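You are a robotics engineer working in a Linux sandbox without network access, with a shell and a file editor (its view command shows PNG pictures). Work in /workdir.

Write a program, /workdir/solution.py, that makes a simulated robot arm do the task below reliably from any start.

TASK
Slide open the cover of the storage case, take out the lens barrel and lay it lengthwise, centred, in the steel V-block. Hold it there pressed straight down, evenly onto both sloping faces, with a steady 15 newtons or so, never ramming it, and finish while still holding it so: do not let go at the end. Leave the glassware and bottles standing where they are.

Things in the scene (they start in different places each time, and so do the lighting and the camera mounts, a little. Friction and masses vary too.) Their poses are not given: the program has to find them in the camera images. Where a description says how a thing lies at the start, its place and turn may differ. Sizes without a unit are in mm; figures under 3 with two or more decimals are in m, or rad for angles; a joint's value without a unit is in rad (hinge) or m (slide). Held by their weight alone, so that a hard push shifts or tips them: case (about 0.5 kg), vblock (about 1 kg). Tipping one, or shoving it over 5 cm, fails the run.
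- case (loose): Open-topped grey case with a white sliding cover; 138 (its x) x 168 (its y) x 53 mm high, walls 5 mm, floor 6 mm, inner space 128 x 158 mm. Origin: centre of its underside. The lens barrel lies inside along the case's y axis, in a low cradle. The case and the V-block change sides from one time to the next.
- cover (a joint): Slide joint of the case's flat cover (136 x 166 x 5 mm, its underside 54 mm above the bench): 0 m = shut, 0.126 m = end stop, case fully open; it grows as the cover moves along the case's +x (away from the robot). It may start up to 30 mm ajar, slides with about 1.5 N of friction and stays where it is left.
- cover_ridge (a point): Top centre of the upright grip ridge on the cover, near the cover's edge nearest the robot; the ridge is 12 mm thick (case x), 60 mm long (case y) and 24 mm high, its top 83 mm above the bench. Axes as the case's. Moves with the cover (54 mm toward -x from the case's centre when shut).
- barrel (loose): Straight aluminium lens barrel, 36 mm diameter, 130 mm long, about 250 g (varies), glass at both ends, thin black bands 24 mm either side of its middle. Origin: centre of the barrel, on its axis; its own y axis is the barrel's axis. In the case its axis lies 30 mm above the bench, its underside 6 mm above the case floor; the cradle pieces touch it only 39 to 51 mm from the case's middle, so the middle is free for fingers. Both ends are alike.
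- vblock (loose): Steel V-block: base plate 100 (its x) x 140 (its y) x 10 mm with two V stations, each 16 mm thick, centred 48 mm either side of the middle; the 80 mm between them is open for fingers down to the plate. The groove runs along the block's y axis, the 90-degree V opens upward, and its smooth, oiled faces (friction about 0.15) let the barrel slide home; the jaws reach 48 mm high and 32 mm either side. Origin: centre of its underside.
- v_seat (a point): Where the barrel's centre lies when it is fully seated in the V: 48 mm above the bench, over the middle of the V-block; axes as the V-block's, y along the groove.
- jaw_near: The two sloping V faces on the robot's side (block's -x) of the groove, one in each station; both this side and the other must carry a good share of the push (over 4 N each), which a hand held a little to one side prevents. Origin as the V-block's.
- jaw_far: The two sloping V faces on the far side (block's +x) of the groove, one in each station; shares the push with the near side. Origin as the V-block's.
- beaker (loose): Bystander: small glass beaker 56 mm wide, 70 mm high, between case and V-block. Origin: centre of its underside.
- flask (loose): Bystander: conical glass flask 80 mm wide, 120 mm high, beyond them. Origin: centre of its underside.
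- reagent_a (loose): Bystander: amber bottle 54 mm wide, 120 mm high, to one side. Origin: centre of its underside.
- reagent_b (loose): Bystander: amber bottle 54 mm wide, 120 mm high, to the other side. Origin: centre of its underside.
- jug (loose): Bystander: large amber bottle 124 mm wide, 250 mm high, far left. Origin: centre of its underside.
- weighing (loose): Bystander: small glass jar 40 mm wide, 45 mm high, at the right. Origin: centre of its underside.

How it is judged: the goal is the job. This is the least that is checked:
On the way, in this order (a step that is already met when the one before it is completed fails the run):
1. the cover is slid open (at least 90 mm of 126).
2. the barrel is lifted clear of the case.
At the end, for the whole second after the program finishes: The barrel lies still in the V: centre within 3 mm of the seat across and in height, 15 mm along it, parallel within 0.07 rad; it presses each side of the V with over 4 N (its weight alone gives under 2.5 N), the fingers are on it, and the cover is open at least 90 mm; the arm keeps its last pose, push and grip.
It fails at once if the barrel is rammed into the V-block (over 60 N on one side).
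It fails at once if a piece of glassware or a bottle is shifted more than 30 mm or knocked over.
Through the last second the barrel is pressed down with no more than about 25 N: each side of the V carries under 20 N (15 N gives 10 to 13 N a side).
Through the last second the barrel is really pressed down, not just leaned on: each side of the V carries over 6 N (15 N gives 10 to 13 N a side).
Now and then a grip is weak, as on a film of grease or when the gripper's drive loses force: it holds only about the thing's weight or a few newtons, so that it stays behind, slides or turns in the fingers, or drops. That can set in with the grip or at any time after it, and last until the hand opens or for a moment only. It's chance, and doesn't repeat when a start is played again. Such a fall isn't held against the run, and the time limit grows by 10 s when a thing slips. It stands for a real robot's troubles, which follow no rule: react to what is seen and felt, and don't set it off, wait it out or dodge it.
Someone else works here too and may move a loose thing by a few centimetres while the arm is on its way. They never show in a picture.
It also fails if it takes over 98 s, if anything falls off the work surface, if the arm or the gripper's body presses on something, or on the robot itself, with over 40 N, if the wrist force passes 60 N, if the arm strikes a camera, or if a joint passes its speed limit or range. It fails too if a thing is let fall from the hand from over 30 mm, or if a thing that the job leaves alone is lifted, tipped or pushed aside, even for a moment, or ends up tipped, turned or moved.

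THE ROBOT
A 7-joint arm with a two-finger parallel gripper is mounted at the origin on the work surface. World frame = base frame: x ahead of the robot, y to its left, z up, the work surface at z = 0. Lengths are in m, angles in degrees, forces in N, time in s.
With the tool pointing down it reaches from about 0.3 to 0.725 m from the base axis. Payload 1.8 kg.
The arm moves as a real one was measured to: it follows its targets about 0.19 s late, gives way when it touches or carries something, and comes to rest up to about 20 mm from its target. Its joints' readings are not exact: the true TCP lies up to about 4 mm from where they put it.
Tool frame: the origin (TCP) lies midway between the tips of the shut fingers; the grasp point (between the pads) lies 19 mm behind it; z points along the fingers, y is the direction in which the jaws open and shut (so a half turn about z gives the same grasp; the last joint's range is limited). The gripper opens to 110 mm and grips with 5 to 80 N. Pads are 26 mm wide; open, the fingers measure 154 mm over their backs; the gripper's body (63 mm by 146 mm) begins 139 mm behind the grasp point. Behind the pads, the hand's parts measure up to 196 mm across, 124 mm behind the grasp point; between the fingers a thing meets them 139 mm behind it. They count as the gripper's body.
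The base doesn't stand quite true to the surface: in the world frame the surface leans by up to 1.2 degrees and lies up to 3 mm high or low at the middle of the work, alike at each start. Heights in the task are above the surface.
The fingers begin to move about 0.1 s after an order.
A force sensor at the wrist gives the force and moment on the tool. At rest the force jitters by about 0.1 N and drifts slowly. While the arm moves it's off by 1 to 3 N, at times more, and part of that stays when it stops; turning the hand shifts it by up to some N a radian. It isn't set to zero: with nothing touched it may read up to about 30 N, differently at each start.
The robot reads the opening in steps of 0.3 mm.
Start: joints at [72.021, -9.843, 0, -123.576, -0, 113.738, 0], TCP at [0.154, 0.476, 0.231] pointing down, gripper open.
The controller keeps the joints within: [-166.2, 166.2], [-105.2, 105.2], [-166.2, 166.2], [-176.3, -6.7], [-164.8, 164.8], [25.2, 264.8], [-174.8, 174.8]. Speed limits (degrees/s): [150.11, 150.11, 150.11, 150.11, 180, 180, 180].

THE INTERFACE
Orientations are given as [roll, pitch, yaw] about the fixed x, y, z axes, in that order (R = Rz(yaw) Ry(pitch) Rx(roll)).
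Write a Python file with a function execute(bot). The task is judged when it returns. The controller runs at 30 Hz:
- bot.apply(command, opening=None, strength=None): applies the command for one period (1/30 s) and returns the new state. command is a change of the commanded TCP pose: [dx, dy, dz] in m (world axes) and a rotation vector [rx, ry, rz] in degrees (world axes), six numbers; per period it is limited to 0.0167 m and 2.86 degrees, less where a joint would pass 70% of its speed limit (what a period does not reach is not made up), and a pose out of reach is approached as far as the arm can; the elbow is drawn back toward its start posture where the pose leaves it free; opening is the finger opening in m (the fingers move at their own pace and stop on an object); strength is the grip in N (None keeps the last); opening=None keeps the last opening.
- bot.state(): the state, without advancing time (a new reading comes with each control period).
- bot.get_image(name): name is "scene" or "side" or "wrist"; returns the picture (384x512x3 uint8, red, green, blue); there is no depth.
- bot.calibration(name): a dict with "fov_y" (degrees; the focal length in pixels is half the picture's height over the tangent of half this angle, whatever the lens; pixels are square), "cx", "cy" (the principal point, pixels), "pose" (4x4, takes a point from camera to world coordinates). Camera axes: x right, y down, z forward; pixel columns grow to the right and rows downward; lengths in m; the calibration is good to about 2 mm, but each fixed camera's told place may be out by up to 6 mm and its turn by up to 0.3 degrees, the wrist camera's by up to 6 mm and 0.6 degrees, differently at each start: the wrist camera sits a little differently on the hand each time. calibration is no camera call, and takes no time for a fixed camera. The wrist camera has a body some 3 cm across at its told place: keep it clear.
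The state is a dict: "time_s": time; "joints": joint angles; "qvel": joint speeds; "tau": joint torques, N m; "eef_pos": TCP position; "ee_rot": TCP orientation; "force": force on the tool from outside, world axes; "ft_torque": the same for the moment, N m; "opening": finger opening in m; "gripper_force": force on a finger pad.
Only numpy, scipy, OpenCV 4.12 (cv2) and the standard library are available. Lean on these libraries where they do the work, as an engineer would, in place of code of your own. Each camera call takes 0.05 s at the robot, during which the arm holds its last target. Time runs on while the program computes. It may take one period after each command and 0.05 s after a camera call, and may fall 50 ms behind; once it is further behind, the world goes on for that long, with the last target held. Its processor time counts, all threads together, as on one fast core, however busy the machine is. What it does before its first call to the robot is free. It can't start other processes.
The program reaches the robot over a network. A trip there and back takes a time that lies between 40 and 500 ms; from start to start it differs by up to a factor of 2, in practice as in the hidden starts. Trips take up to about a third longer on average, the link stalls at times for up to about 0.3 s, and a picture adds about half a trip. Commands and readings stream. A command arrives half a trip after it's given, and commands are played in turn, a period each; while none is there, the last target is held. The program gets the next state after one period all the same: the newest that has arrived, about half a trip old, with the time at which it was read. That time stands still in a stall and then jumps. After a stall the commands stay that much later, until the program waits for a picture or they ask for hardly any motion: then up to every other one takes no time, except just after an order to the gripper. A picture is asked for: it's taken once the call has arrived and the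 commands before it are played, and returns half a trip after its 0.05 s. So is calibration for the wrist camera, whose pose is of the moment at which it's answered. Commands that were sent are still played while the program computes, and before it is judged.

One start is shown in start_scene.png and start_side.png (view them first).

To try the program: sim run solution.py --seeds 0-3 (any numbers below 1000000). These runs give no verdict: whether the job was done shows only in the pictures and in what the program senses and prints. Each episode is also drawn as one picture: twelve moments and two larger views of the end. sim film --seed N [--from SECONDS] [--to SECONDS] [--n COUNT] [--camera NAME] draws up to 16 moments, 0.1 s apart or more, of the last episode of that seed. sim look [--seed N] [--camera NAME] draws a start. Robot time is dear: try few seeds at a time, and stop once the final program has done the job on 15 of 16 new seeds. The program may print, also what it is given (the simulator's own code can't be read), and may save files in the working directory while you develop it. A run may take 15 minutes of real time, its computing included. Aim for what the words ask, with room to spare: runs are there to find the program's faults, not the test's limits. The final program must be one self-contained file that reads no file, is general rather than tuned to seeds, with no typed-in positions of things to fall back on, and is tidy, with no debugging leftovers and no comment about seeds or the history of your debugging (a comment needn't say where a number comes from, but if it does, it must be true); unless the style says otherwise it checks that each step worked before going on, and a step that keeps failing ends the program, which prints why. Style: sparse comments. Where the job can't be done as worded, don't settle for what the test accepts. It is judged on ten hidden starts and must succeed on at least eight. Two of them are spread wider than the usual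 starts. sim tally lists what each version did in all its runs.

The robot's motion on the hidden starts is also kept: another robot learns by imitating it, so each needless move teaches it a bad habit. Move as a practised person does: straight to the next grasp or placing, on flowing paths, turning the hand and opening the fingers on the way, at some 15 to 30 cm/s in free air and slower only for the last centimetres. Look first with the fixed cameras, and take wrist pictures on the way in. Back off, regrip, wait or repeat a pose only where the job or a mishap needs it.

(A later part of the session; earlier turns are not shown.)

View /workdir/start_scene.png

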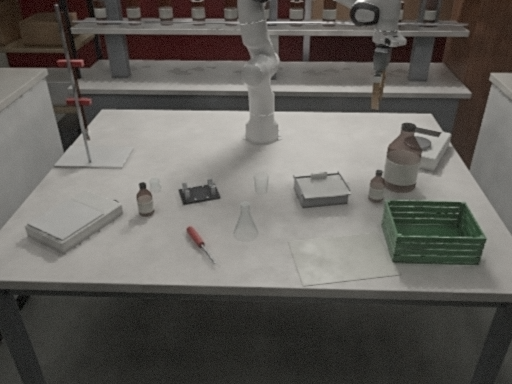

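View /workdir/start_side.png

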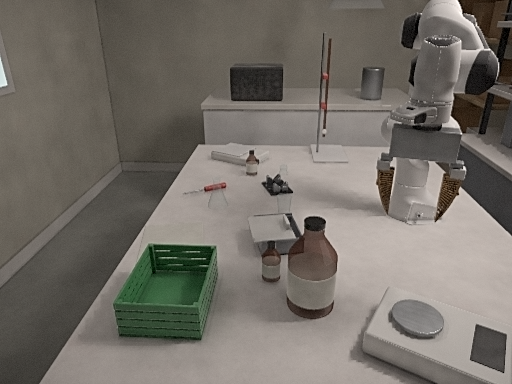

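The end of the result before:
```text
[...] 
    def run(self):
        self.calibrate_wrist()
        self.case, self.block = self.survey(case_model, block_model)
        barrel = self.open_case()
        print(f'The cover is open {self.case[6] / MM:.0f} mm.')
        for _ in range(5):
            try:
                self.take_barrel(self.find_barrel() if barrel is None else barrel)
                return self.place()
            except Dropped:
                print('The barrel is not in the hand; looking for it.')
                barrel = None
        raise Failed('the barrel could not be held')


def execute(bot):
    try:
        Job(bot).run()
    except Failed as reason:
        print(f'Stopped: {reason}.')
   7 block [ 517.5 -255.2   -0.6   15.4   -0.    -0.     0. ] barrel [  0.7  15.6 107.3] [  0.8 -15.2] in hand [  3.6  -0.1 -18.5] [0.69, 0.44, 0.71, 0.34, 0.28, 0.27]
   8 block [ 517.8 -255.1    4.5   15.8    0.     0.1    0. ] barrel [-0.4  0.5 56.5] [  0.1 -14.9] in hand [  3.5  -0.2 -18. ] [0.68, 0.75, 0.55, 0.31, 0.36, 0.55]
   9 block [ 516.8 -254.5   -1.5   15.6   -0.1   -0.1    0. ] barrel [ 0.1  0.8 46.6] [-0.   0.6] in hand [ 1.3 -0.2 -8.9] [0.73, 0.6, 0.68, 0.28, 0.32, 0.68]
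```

```bash
cd /workdir; : > mode; sim run solution.py --seeds 100-107 | grep -v drawn
```

```text
seed 100: ran (20.82 s, 0.32 s of it while the program computed)
  peaks (forces smoothed over 0.04 s; joint_speed as a share of its limit): {'wrist_N': 14.62, 'joint_speed': 0.26}
  printed:
    The cover is open 120 mm.
    Holding the barrel with 14.6 N down and -0.0 N across; seen -0.3 mm across, 2.9 mm along and -1.5 mm above the seat, -0.004 rad askew.
seed 101: ran (20.94 s, 0.33 s of it while the program computed)
  peaks (forces smoothed over 0.04 s; joint_speed as a share of its limit): {'wrist_N': 14.36, 'joint_speed': 0.33}
  printed:
    The cover is open 119 mm.
    Holding the barrel with 14.5 N down and -0.2 N across; seen 0.2 mm across, -1.3 mm along and -0.0 mm above the seat, 0.007 rad askew.
seed 102: ran (19.72 s, 0.25 s of it while the program computed)
  peaks (forces smoothed over 0.04 s; joint_speed as a share of its limit): {'wrist_N': 15.46, 'joint_speed': 0.23}; upsets: ['vblock was moved 26 mm at 12.6 s']
  printed:
    The cover is open 120 mm.
    Holding the barrel with 14.8 N down and -0.6 N across; seen -0.4 mm across, 3.0 mm along and -0.5 mm above the seat, -0.005 rad askew.
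seed 103: ran (22.02 s, 0.33 s of it while the program computed)
  peaks (forces smoothed over 0.04 s; joint_speed as a share of its limit): {'wrist_N': 15.86, 'joint_speed': 0.35}; upsets: ['vblock was moved 18 mm at 14.6 s']
  printed:
    The cover is open 119 mm.
    Holding the barrel with 14.9 N down and -0.1 N across; seen -0.0 mm across, -0.8 mm along and -0.2 mm above the seat, 0.006 rad askew.
seed 104: ran (18.37 s, 0.35 s of it while the program computed)
  peaks (forces smoothed over 0.04 s; joint_speed as a share of its limit): {'wrist_N': 13.96, 'joint_speed': 0.27}
  printed:
    The cover is open 120 mm.
    Holding the barrel with 14.5 N down and -0.3 N across; seen 0.3 mm across, 1.6 mm along and -0.6 mm above the seat, 0.002 rad askew.
seed 105: ran (21.03 s, 0.31 s of it while the program computed)
  peaks (forces smoothed over 0.04 s; joint_speed as a share of its limit): {'wrist_N': 15.58, 'joint_speed': 0.25}; upsets: ['vblock was moved 29 mm at 13.2 s']
  printed:
    The cover is open 121 mm.
    Holding the barrel with 15.4 N down and -0.4 N across; seen 0.3 mm across, -1.8 mm along and 1.4 mm above the seat, -0.003 rad askew.
seed 106: ran (23.62 s, 0.27 s of it while the program computed)
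  peaks (forces smoothed over 0.04 s; joint_speed as a share of its limit): {'wrist_N': 14.69, 'joint_speed': 0.34}
  printed:
    The cover is open 118 mm.
    Holding the barrel with 15.6 N down and -0.8 N across; seen 0.3 mm across, -2.5 mm along and -0.2 mm above the seat, 0.004 rad askew.
seed 107: ran (21.59 s, 0.29 s of it while the program computed)
  peaks (forces smoothed over 0.04 s; joint_speed as a share of its limit): {'wrist_N': 14.6, 'joint_speed': 0.29}
  printed:
    The cover is open 124 mm.
    Holding the barrel with 14.6 N down and -0.1 N across; seen 0.3 mm across, 4.0 mm along and 0.3 mm above the seat, 0.003 rad askew.
8 run
```

```bash
cd /workdir; sim run solution.py --seeds 108-115 | grep -v drawn; ls -t pics | head -9
```

```text
seed 108: ran (19.2 s, 0.27 s of it while the program computed)
  peaks (forces smoothed over 0.04 s; joint_speed as a share of its limit): {'wrist_N': 15.08, 'joint_speed': 0.34}; upsets: ['vblock was moved 27 mm at 12.3 s']
  printed:
    The cover is open 121 mm.
    Holding the barrel with 15.3 N down and -0.5 N across; seen 0.4 mm across, 3.8 mm along and -0.6 mm above the seat, 0.004 rad askew.
seed 109: ran (24.77 s, 0.34 s of it while the program computed)
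  peaks (forces smoothed over 0.04 s; joint_speed as a share of its limit): {'wrist_N': 15.92, 'joint_speed': 0.32}
  printed:
    The cover is open 121 mm.
    Holding the barrel with 15.1 N down and 0.1 N across; seen 0.2 mm across, -0.5 mm along and 0.9 mm above the seat, 0.003 rad askew.
seed 110: ran (19.54 s, 0.35 s of it while the program computed)
  peaks (forces smoothed over 0.04 s; joint_speed as a share of its limit): {'wrist_N': 15.15, 'joint_speed': 0.25}
  printed:
    The cover is open 119 mm.
    Holding the barrel with 15.4 N down and -0.7 N across; seen 0.3 mm across, 1.3 mm along and 1.9 mm above the seat, -0.001 rad askew.
seed 111: ran (19.8 s, 0.36 s of it while the program computed)
  peaks (forces smoothed over 0.04 s; joint_speed as a share of its limit): {'wrist_N': 15.61, 'joint_speed': 0.33}
  printed:
    The cover is open 121 mm.
    Holding the barrel with 15.3 N down and -0.3 N across; seen 0.4 mm across, 1.2 mm along and -1.1 mm above the seat, 0.006 rad askew.
seed 112: ran (18.24 s, 0.33 s of it while the program computed)
  peaks (forces smoothed over 0.04 s; joint_speed as a share of its limit): {'wrist_N': 13.65, 'joint_speed': 0.4}
  printed:
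    The cover is open 123 mm.
    Holding the barrel with 14.5 N down and 0.3 N across; seen 0.2 mm across, 1.2 mm along and -0.6 mm above the seat, 0.006 rad askew.
seed 113: ran (22.68 s, 0.28 s of it while the program computed)
  peaks (forces smoothed over 0.04 s; joint_speed as a share of its limit): {'wrist_N': 16.81, 'joint_speed': 0.22}
  printed:
    The cover is open 123 mm.
    Holding the barrel with 15.5 N down and -0.1 N across; seen -0.2 mm across, 1.7 mm along and -0.9 mm above the seat, 0.006 rad askew.
seed 114: ran (23.8 s, 0.21 s of it while the program computed)
  peaks (forces smoothed over 0.04 s; joint_speed as a share of its limit): {'wrist_N': 17.4, 'joint_speed': 0.35}
  printed:
    The cover is open 121 mm.
    Holding the barrel with 15.5 N down and -0.1 N across; seen 0.3 mm across, -0.4 mm along and 0.4 mm above the seat, 0.003 rad askew.
seed 115: ran (22.85 s, 0.46 s of it while the program computed)
  peaks (forces smoothed over 0.04 s; joint_speed as a share of its limit): {'wrist_N': 14.78, 'joint_speed': 0.38}
  printed:
    The cover is open 119 mm.
    Holding the barrel with 14.9 N down and -0.1 N across; seen 0.3 mm across, -4.3 mm along and 0.5 mm above the seat, 0.001 rad askew.
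8 run
film_46_115.png
film_46_114.png
film_46_113.png
film_46_112.png
film_46_111.png
film_46_110.png
film_46_109.png
film_46_108.png
film_38_107.png
```

```bash
cd /workdir; python3 -c "
import cv2,glob,numpy as np
A=[];B=[]
for s in range(100,116):
    im=cv2.imread(glob.glob(f'pics/film_*_{s}.png')[0])
    A.append(im[745:1065,110:430]); a,b=im[70:160,40:260],im[520:610,940:1160]
    B.append(cv2.resize(np.vstack([a,b]),None,fx=1.8,fy=1.8,interpolation=cv2.INTER_CUBIC))
cv2.imwrite('v.png',np.vstack([np.hstack(A[i:i+4]) for i in range(0,16,4)]))
cv2.imwrite('v2.png',np.vstack([np.hstack(B[i:i+4]) for i in range(0,16,4)]))
"; sim tally
```

View /workdir/v.png

View /workdir/v2.png

```text
version 1, p0.py: 1 runs, on seeds 0; peak wrist force 0 N, highest fall 0 mm, largest shift of a thing to be left alone 0 mm
version 2, p0.py: 11 runs, on seeds 1-11; peak wrist force 0 N, highest fall 0 mm, largest shift of a thing to be left alone 0 mm
version 3, p1.py: 1 runs, on seeds 0; peak wrist force 1 N, highest fall 0 mm, largest shift of a thing to be left alone 0 mm
version 4, p2.py: 1 runs, on seeds 0; peak wrist force 18 N, highest fall 0 mm, largest shift of a thing to be left alone 0 mm
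version 5, p3.py: 1 runs, on seeds 0; peak wrist force 0 N, highest fall 0 mm, largest shift of a thing to be left alone 0 mm
version 6, test.py: 1 runs, on seeds 0; peak wrist force 19 N, highest fall 0 mm, largest shift of a thing to be left alone 0 mm
version 7, test.py: 4 runs, on seeds 0-3; peak wrist force 16 N, highest fall 0 mm, largest shift of a thing to be left alone 0 mm
version 8, test.py: 6 runs, on seeds 4-9; peak wrist force 17 N, highest fall 0 mm, largest shift of a thing to be left alone 0 mm
version 9, test.py: 4 runs, on seeds 10-13; peak wrist force 20 N, highest fall 76 mm, largest shift of a thing to be left alone 0 mm
version 10, solution.py as it stands: 16 runs, on seeds 100-115; peak wrist force 17 N, highest fall 0 mm, largest shift of a thing to be left alone 0 mm
```

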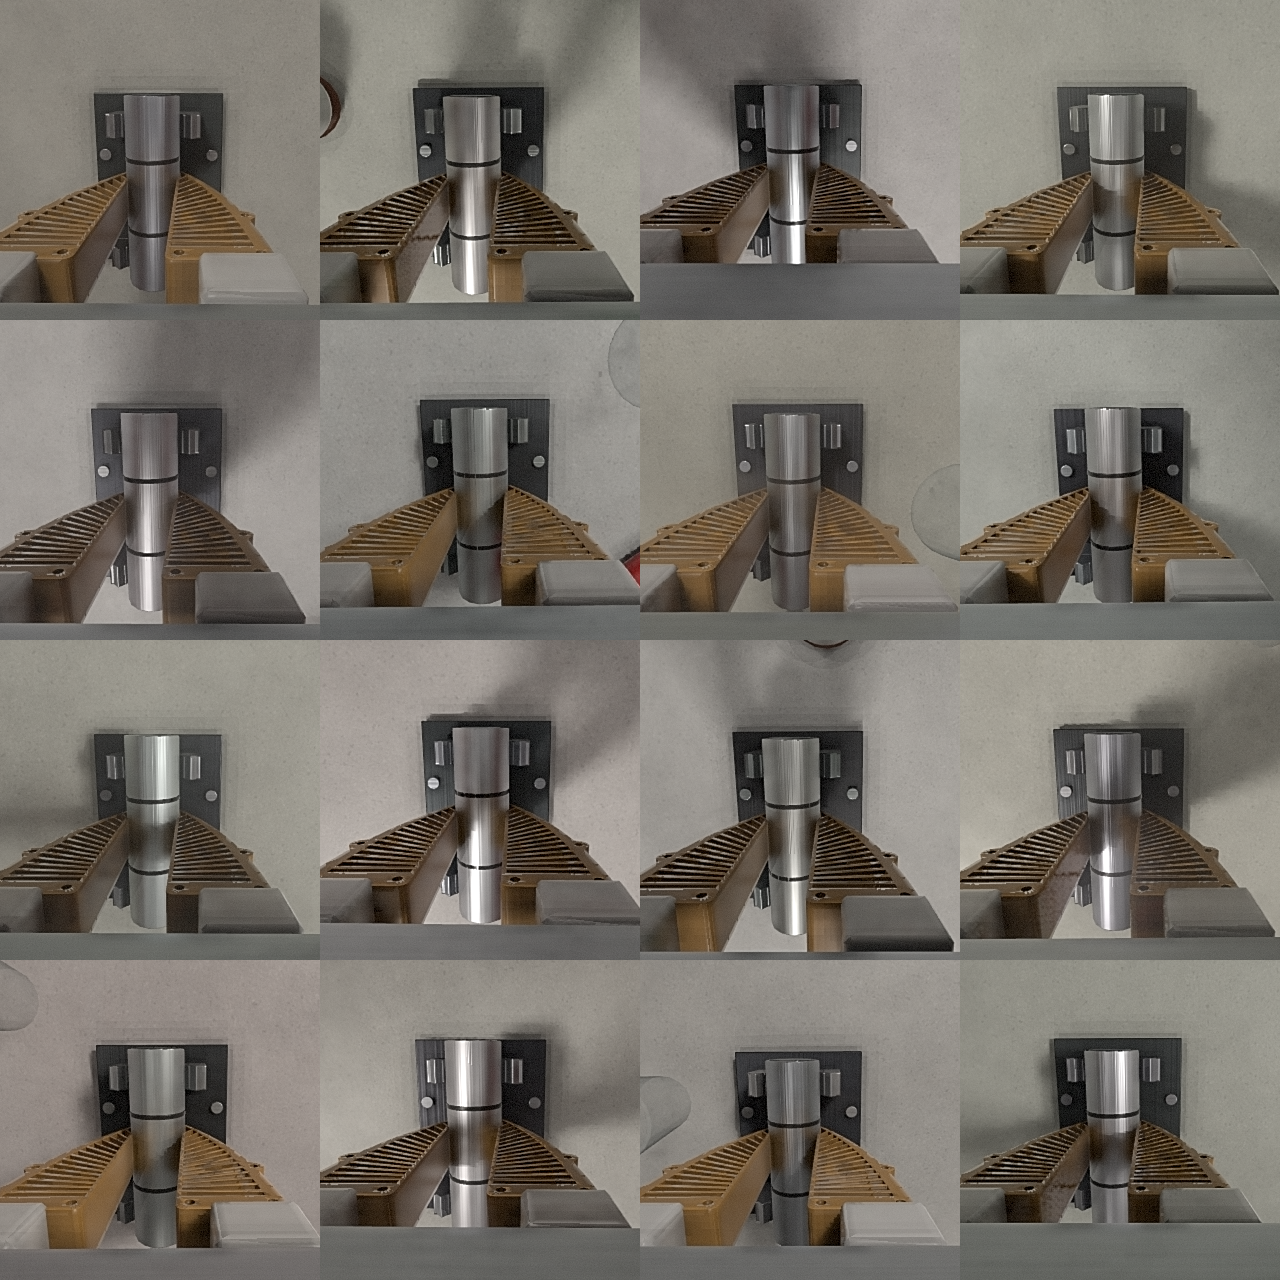

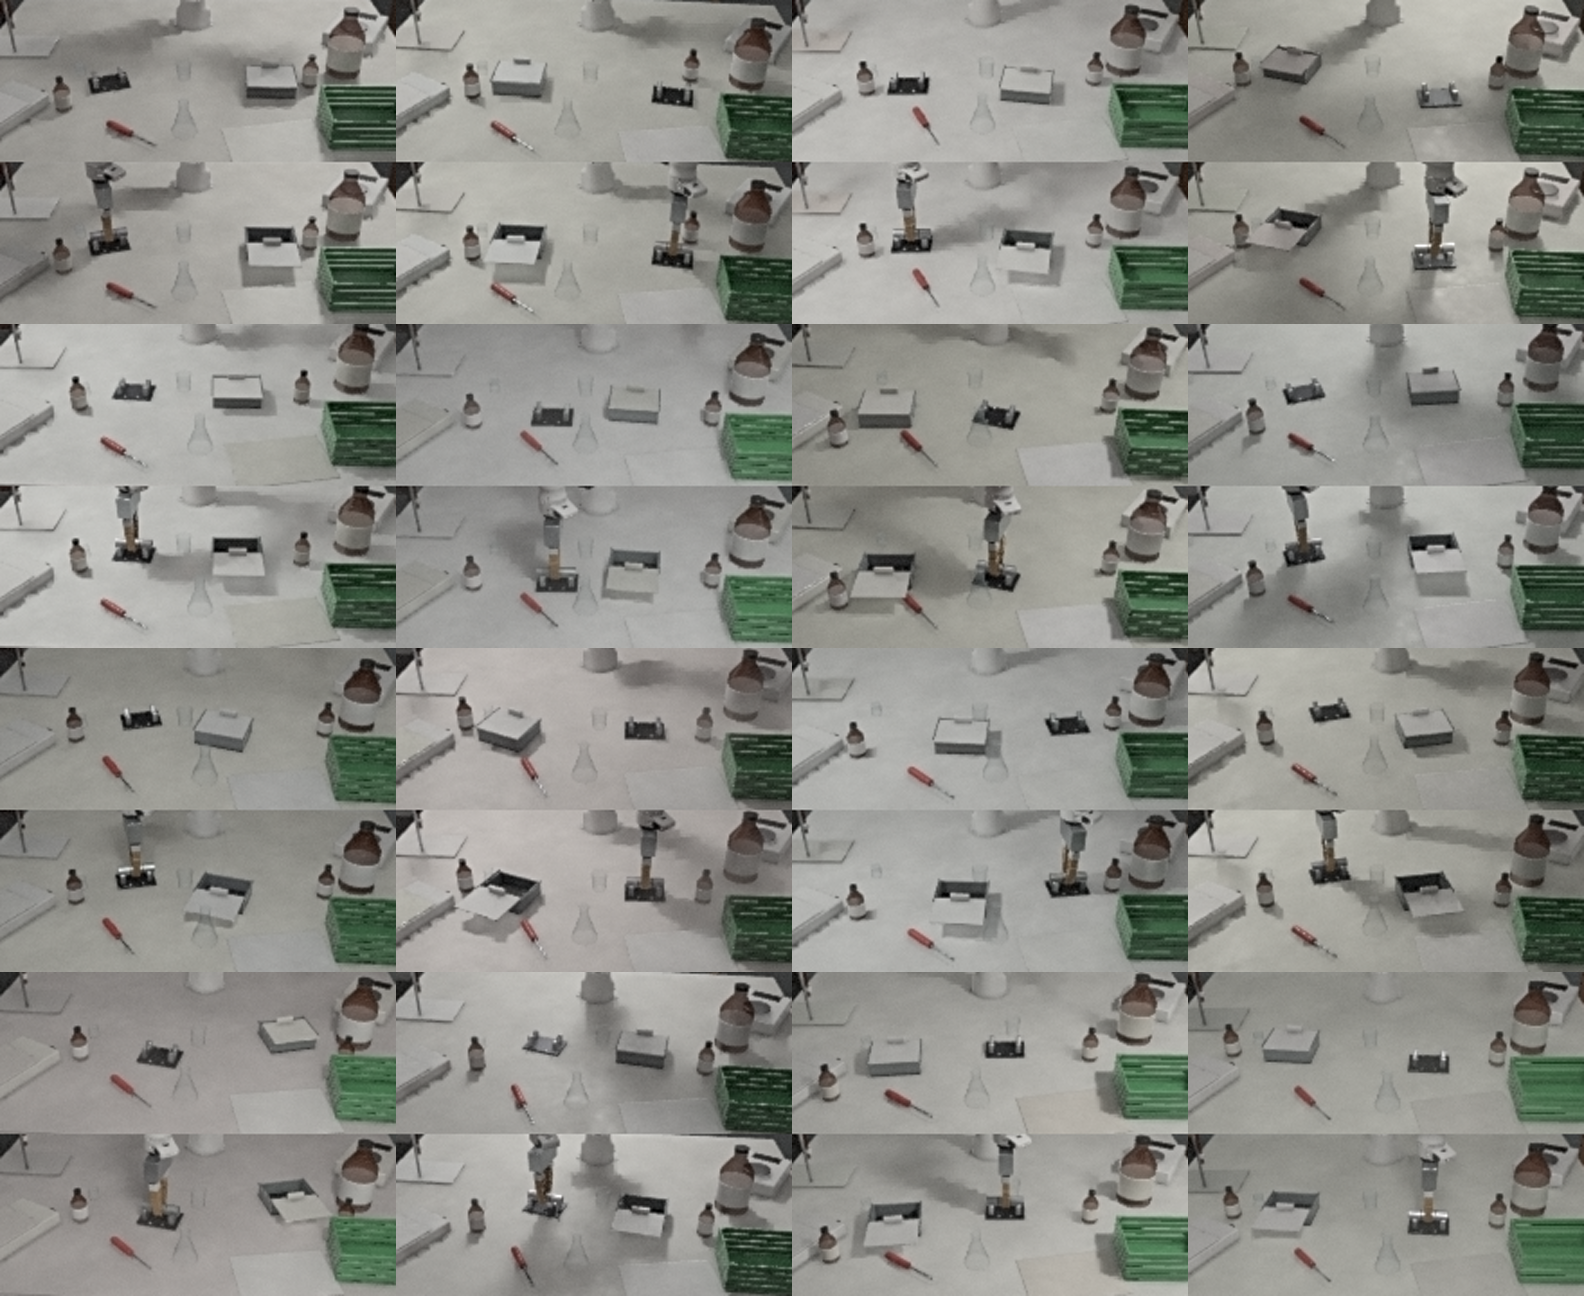

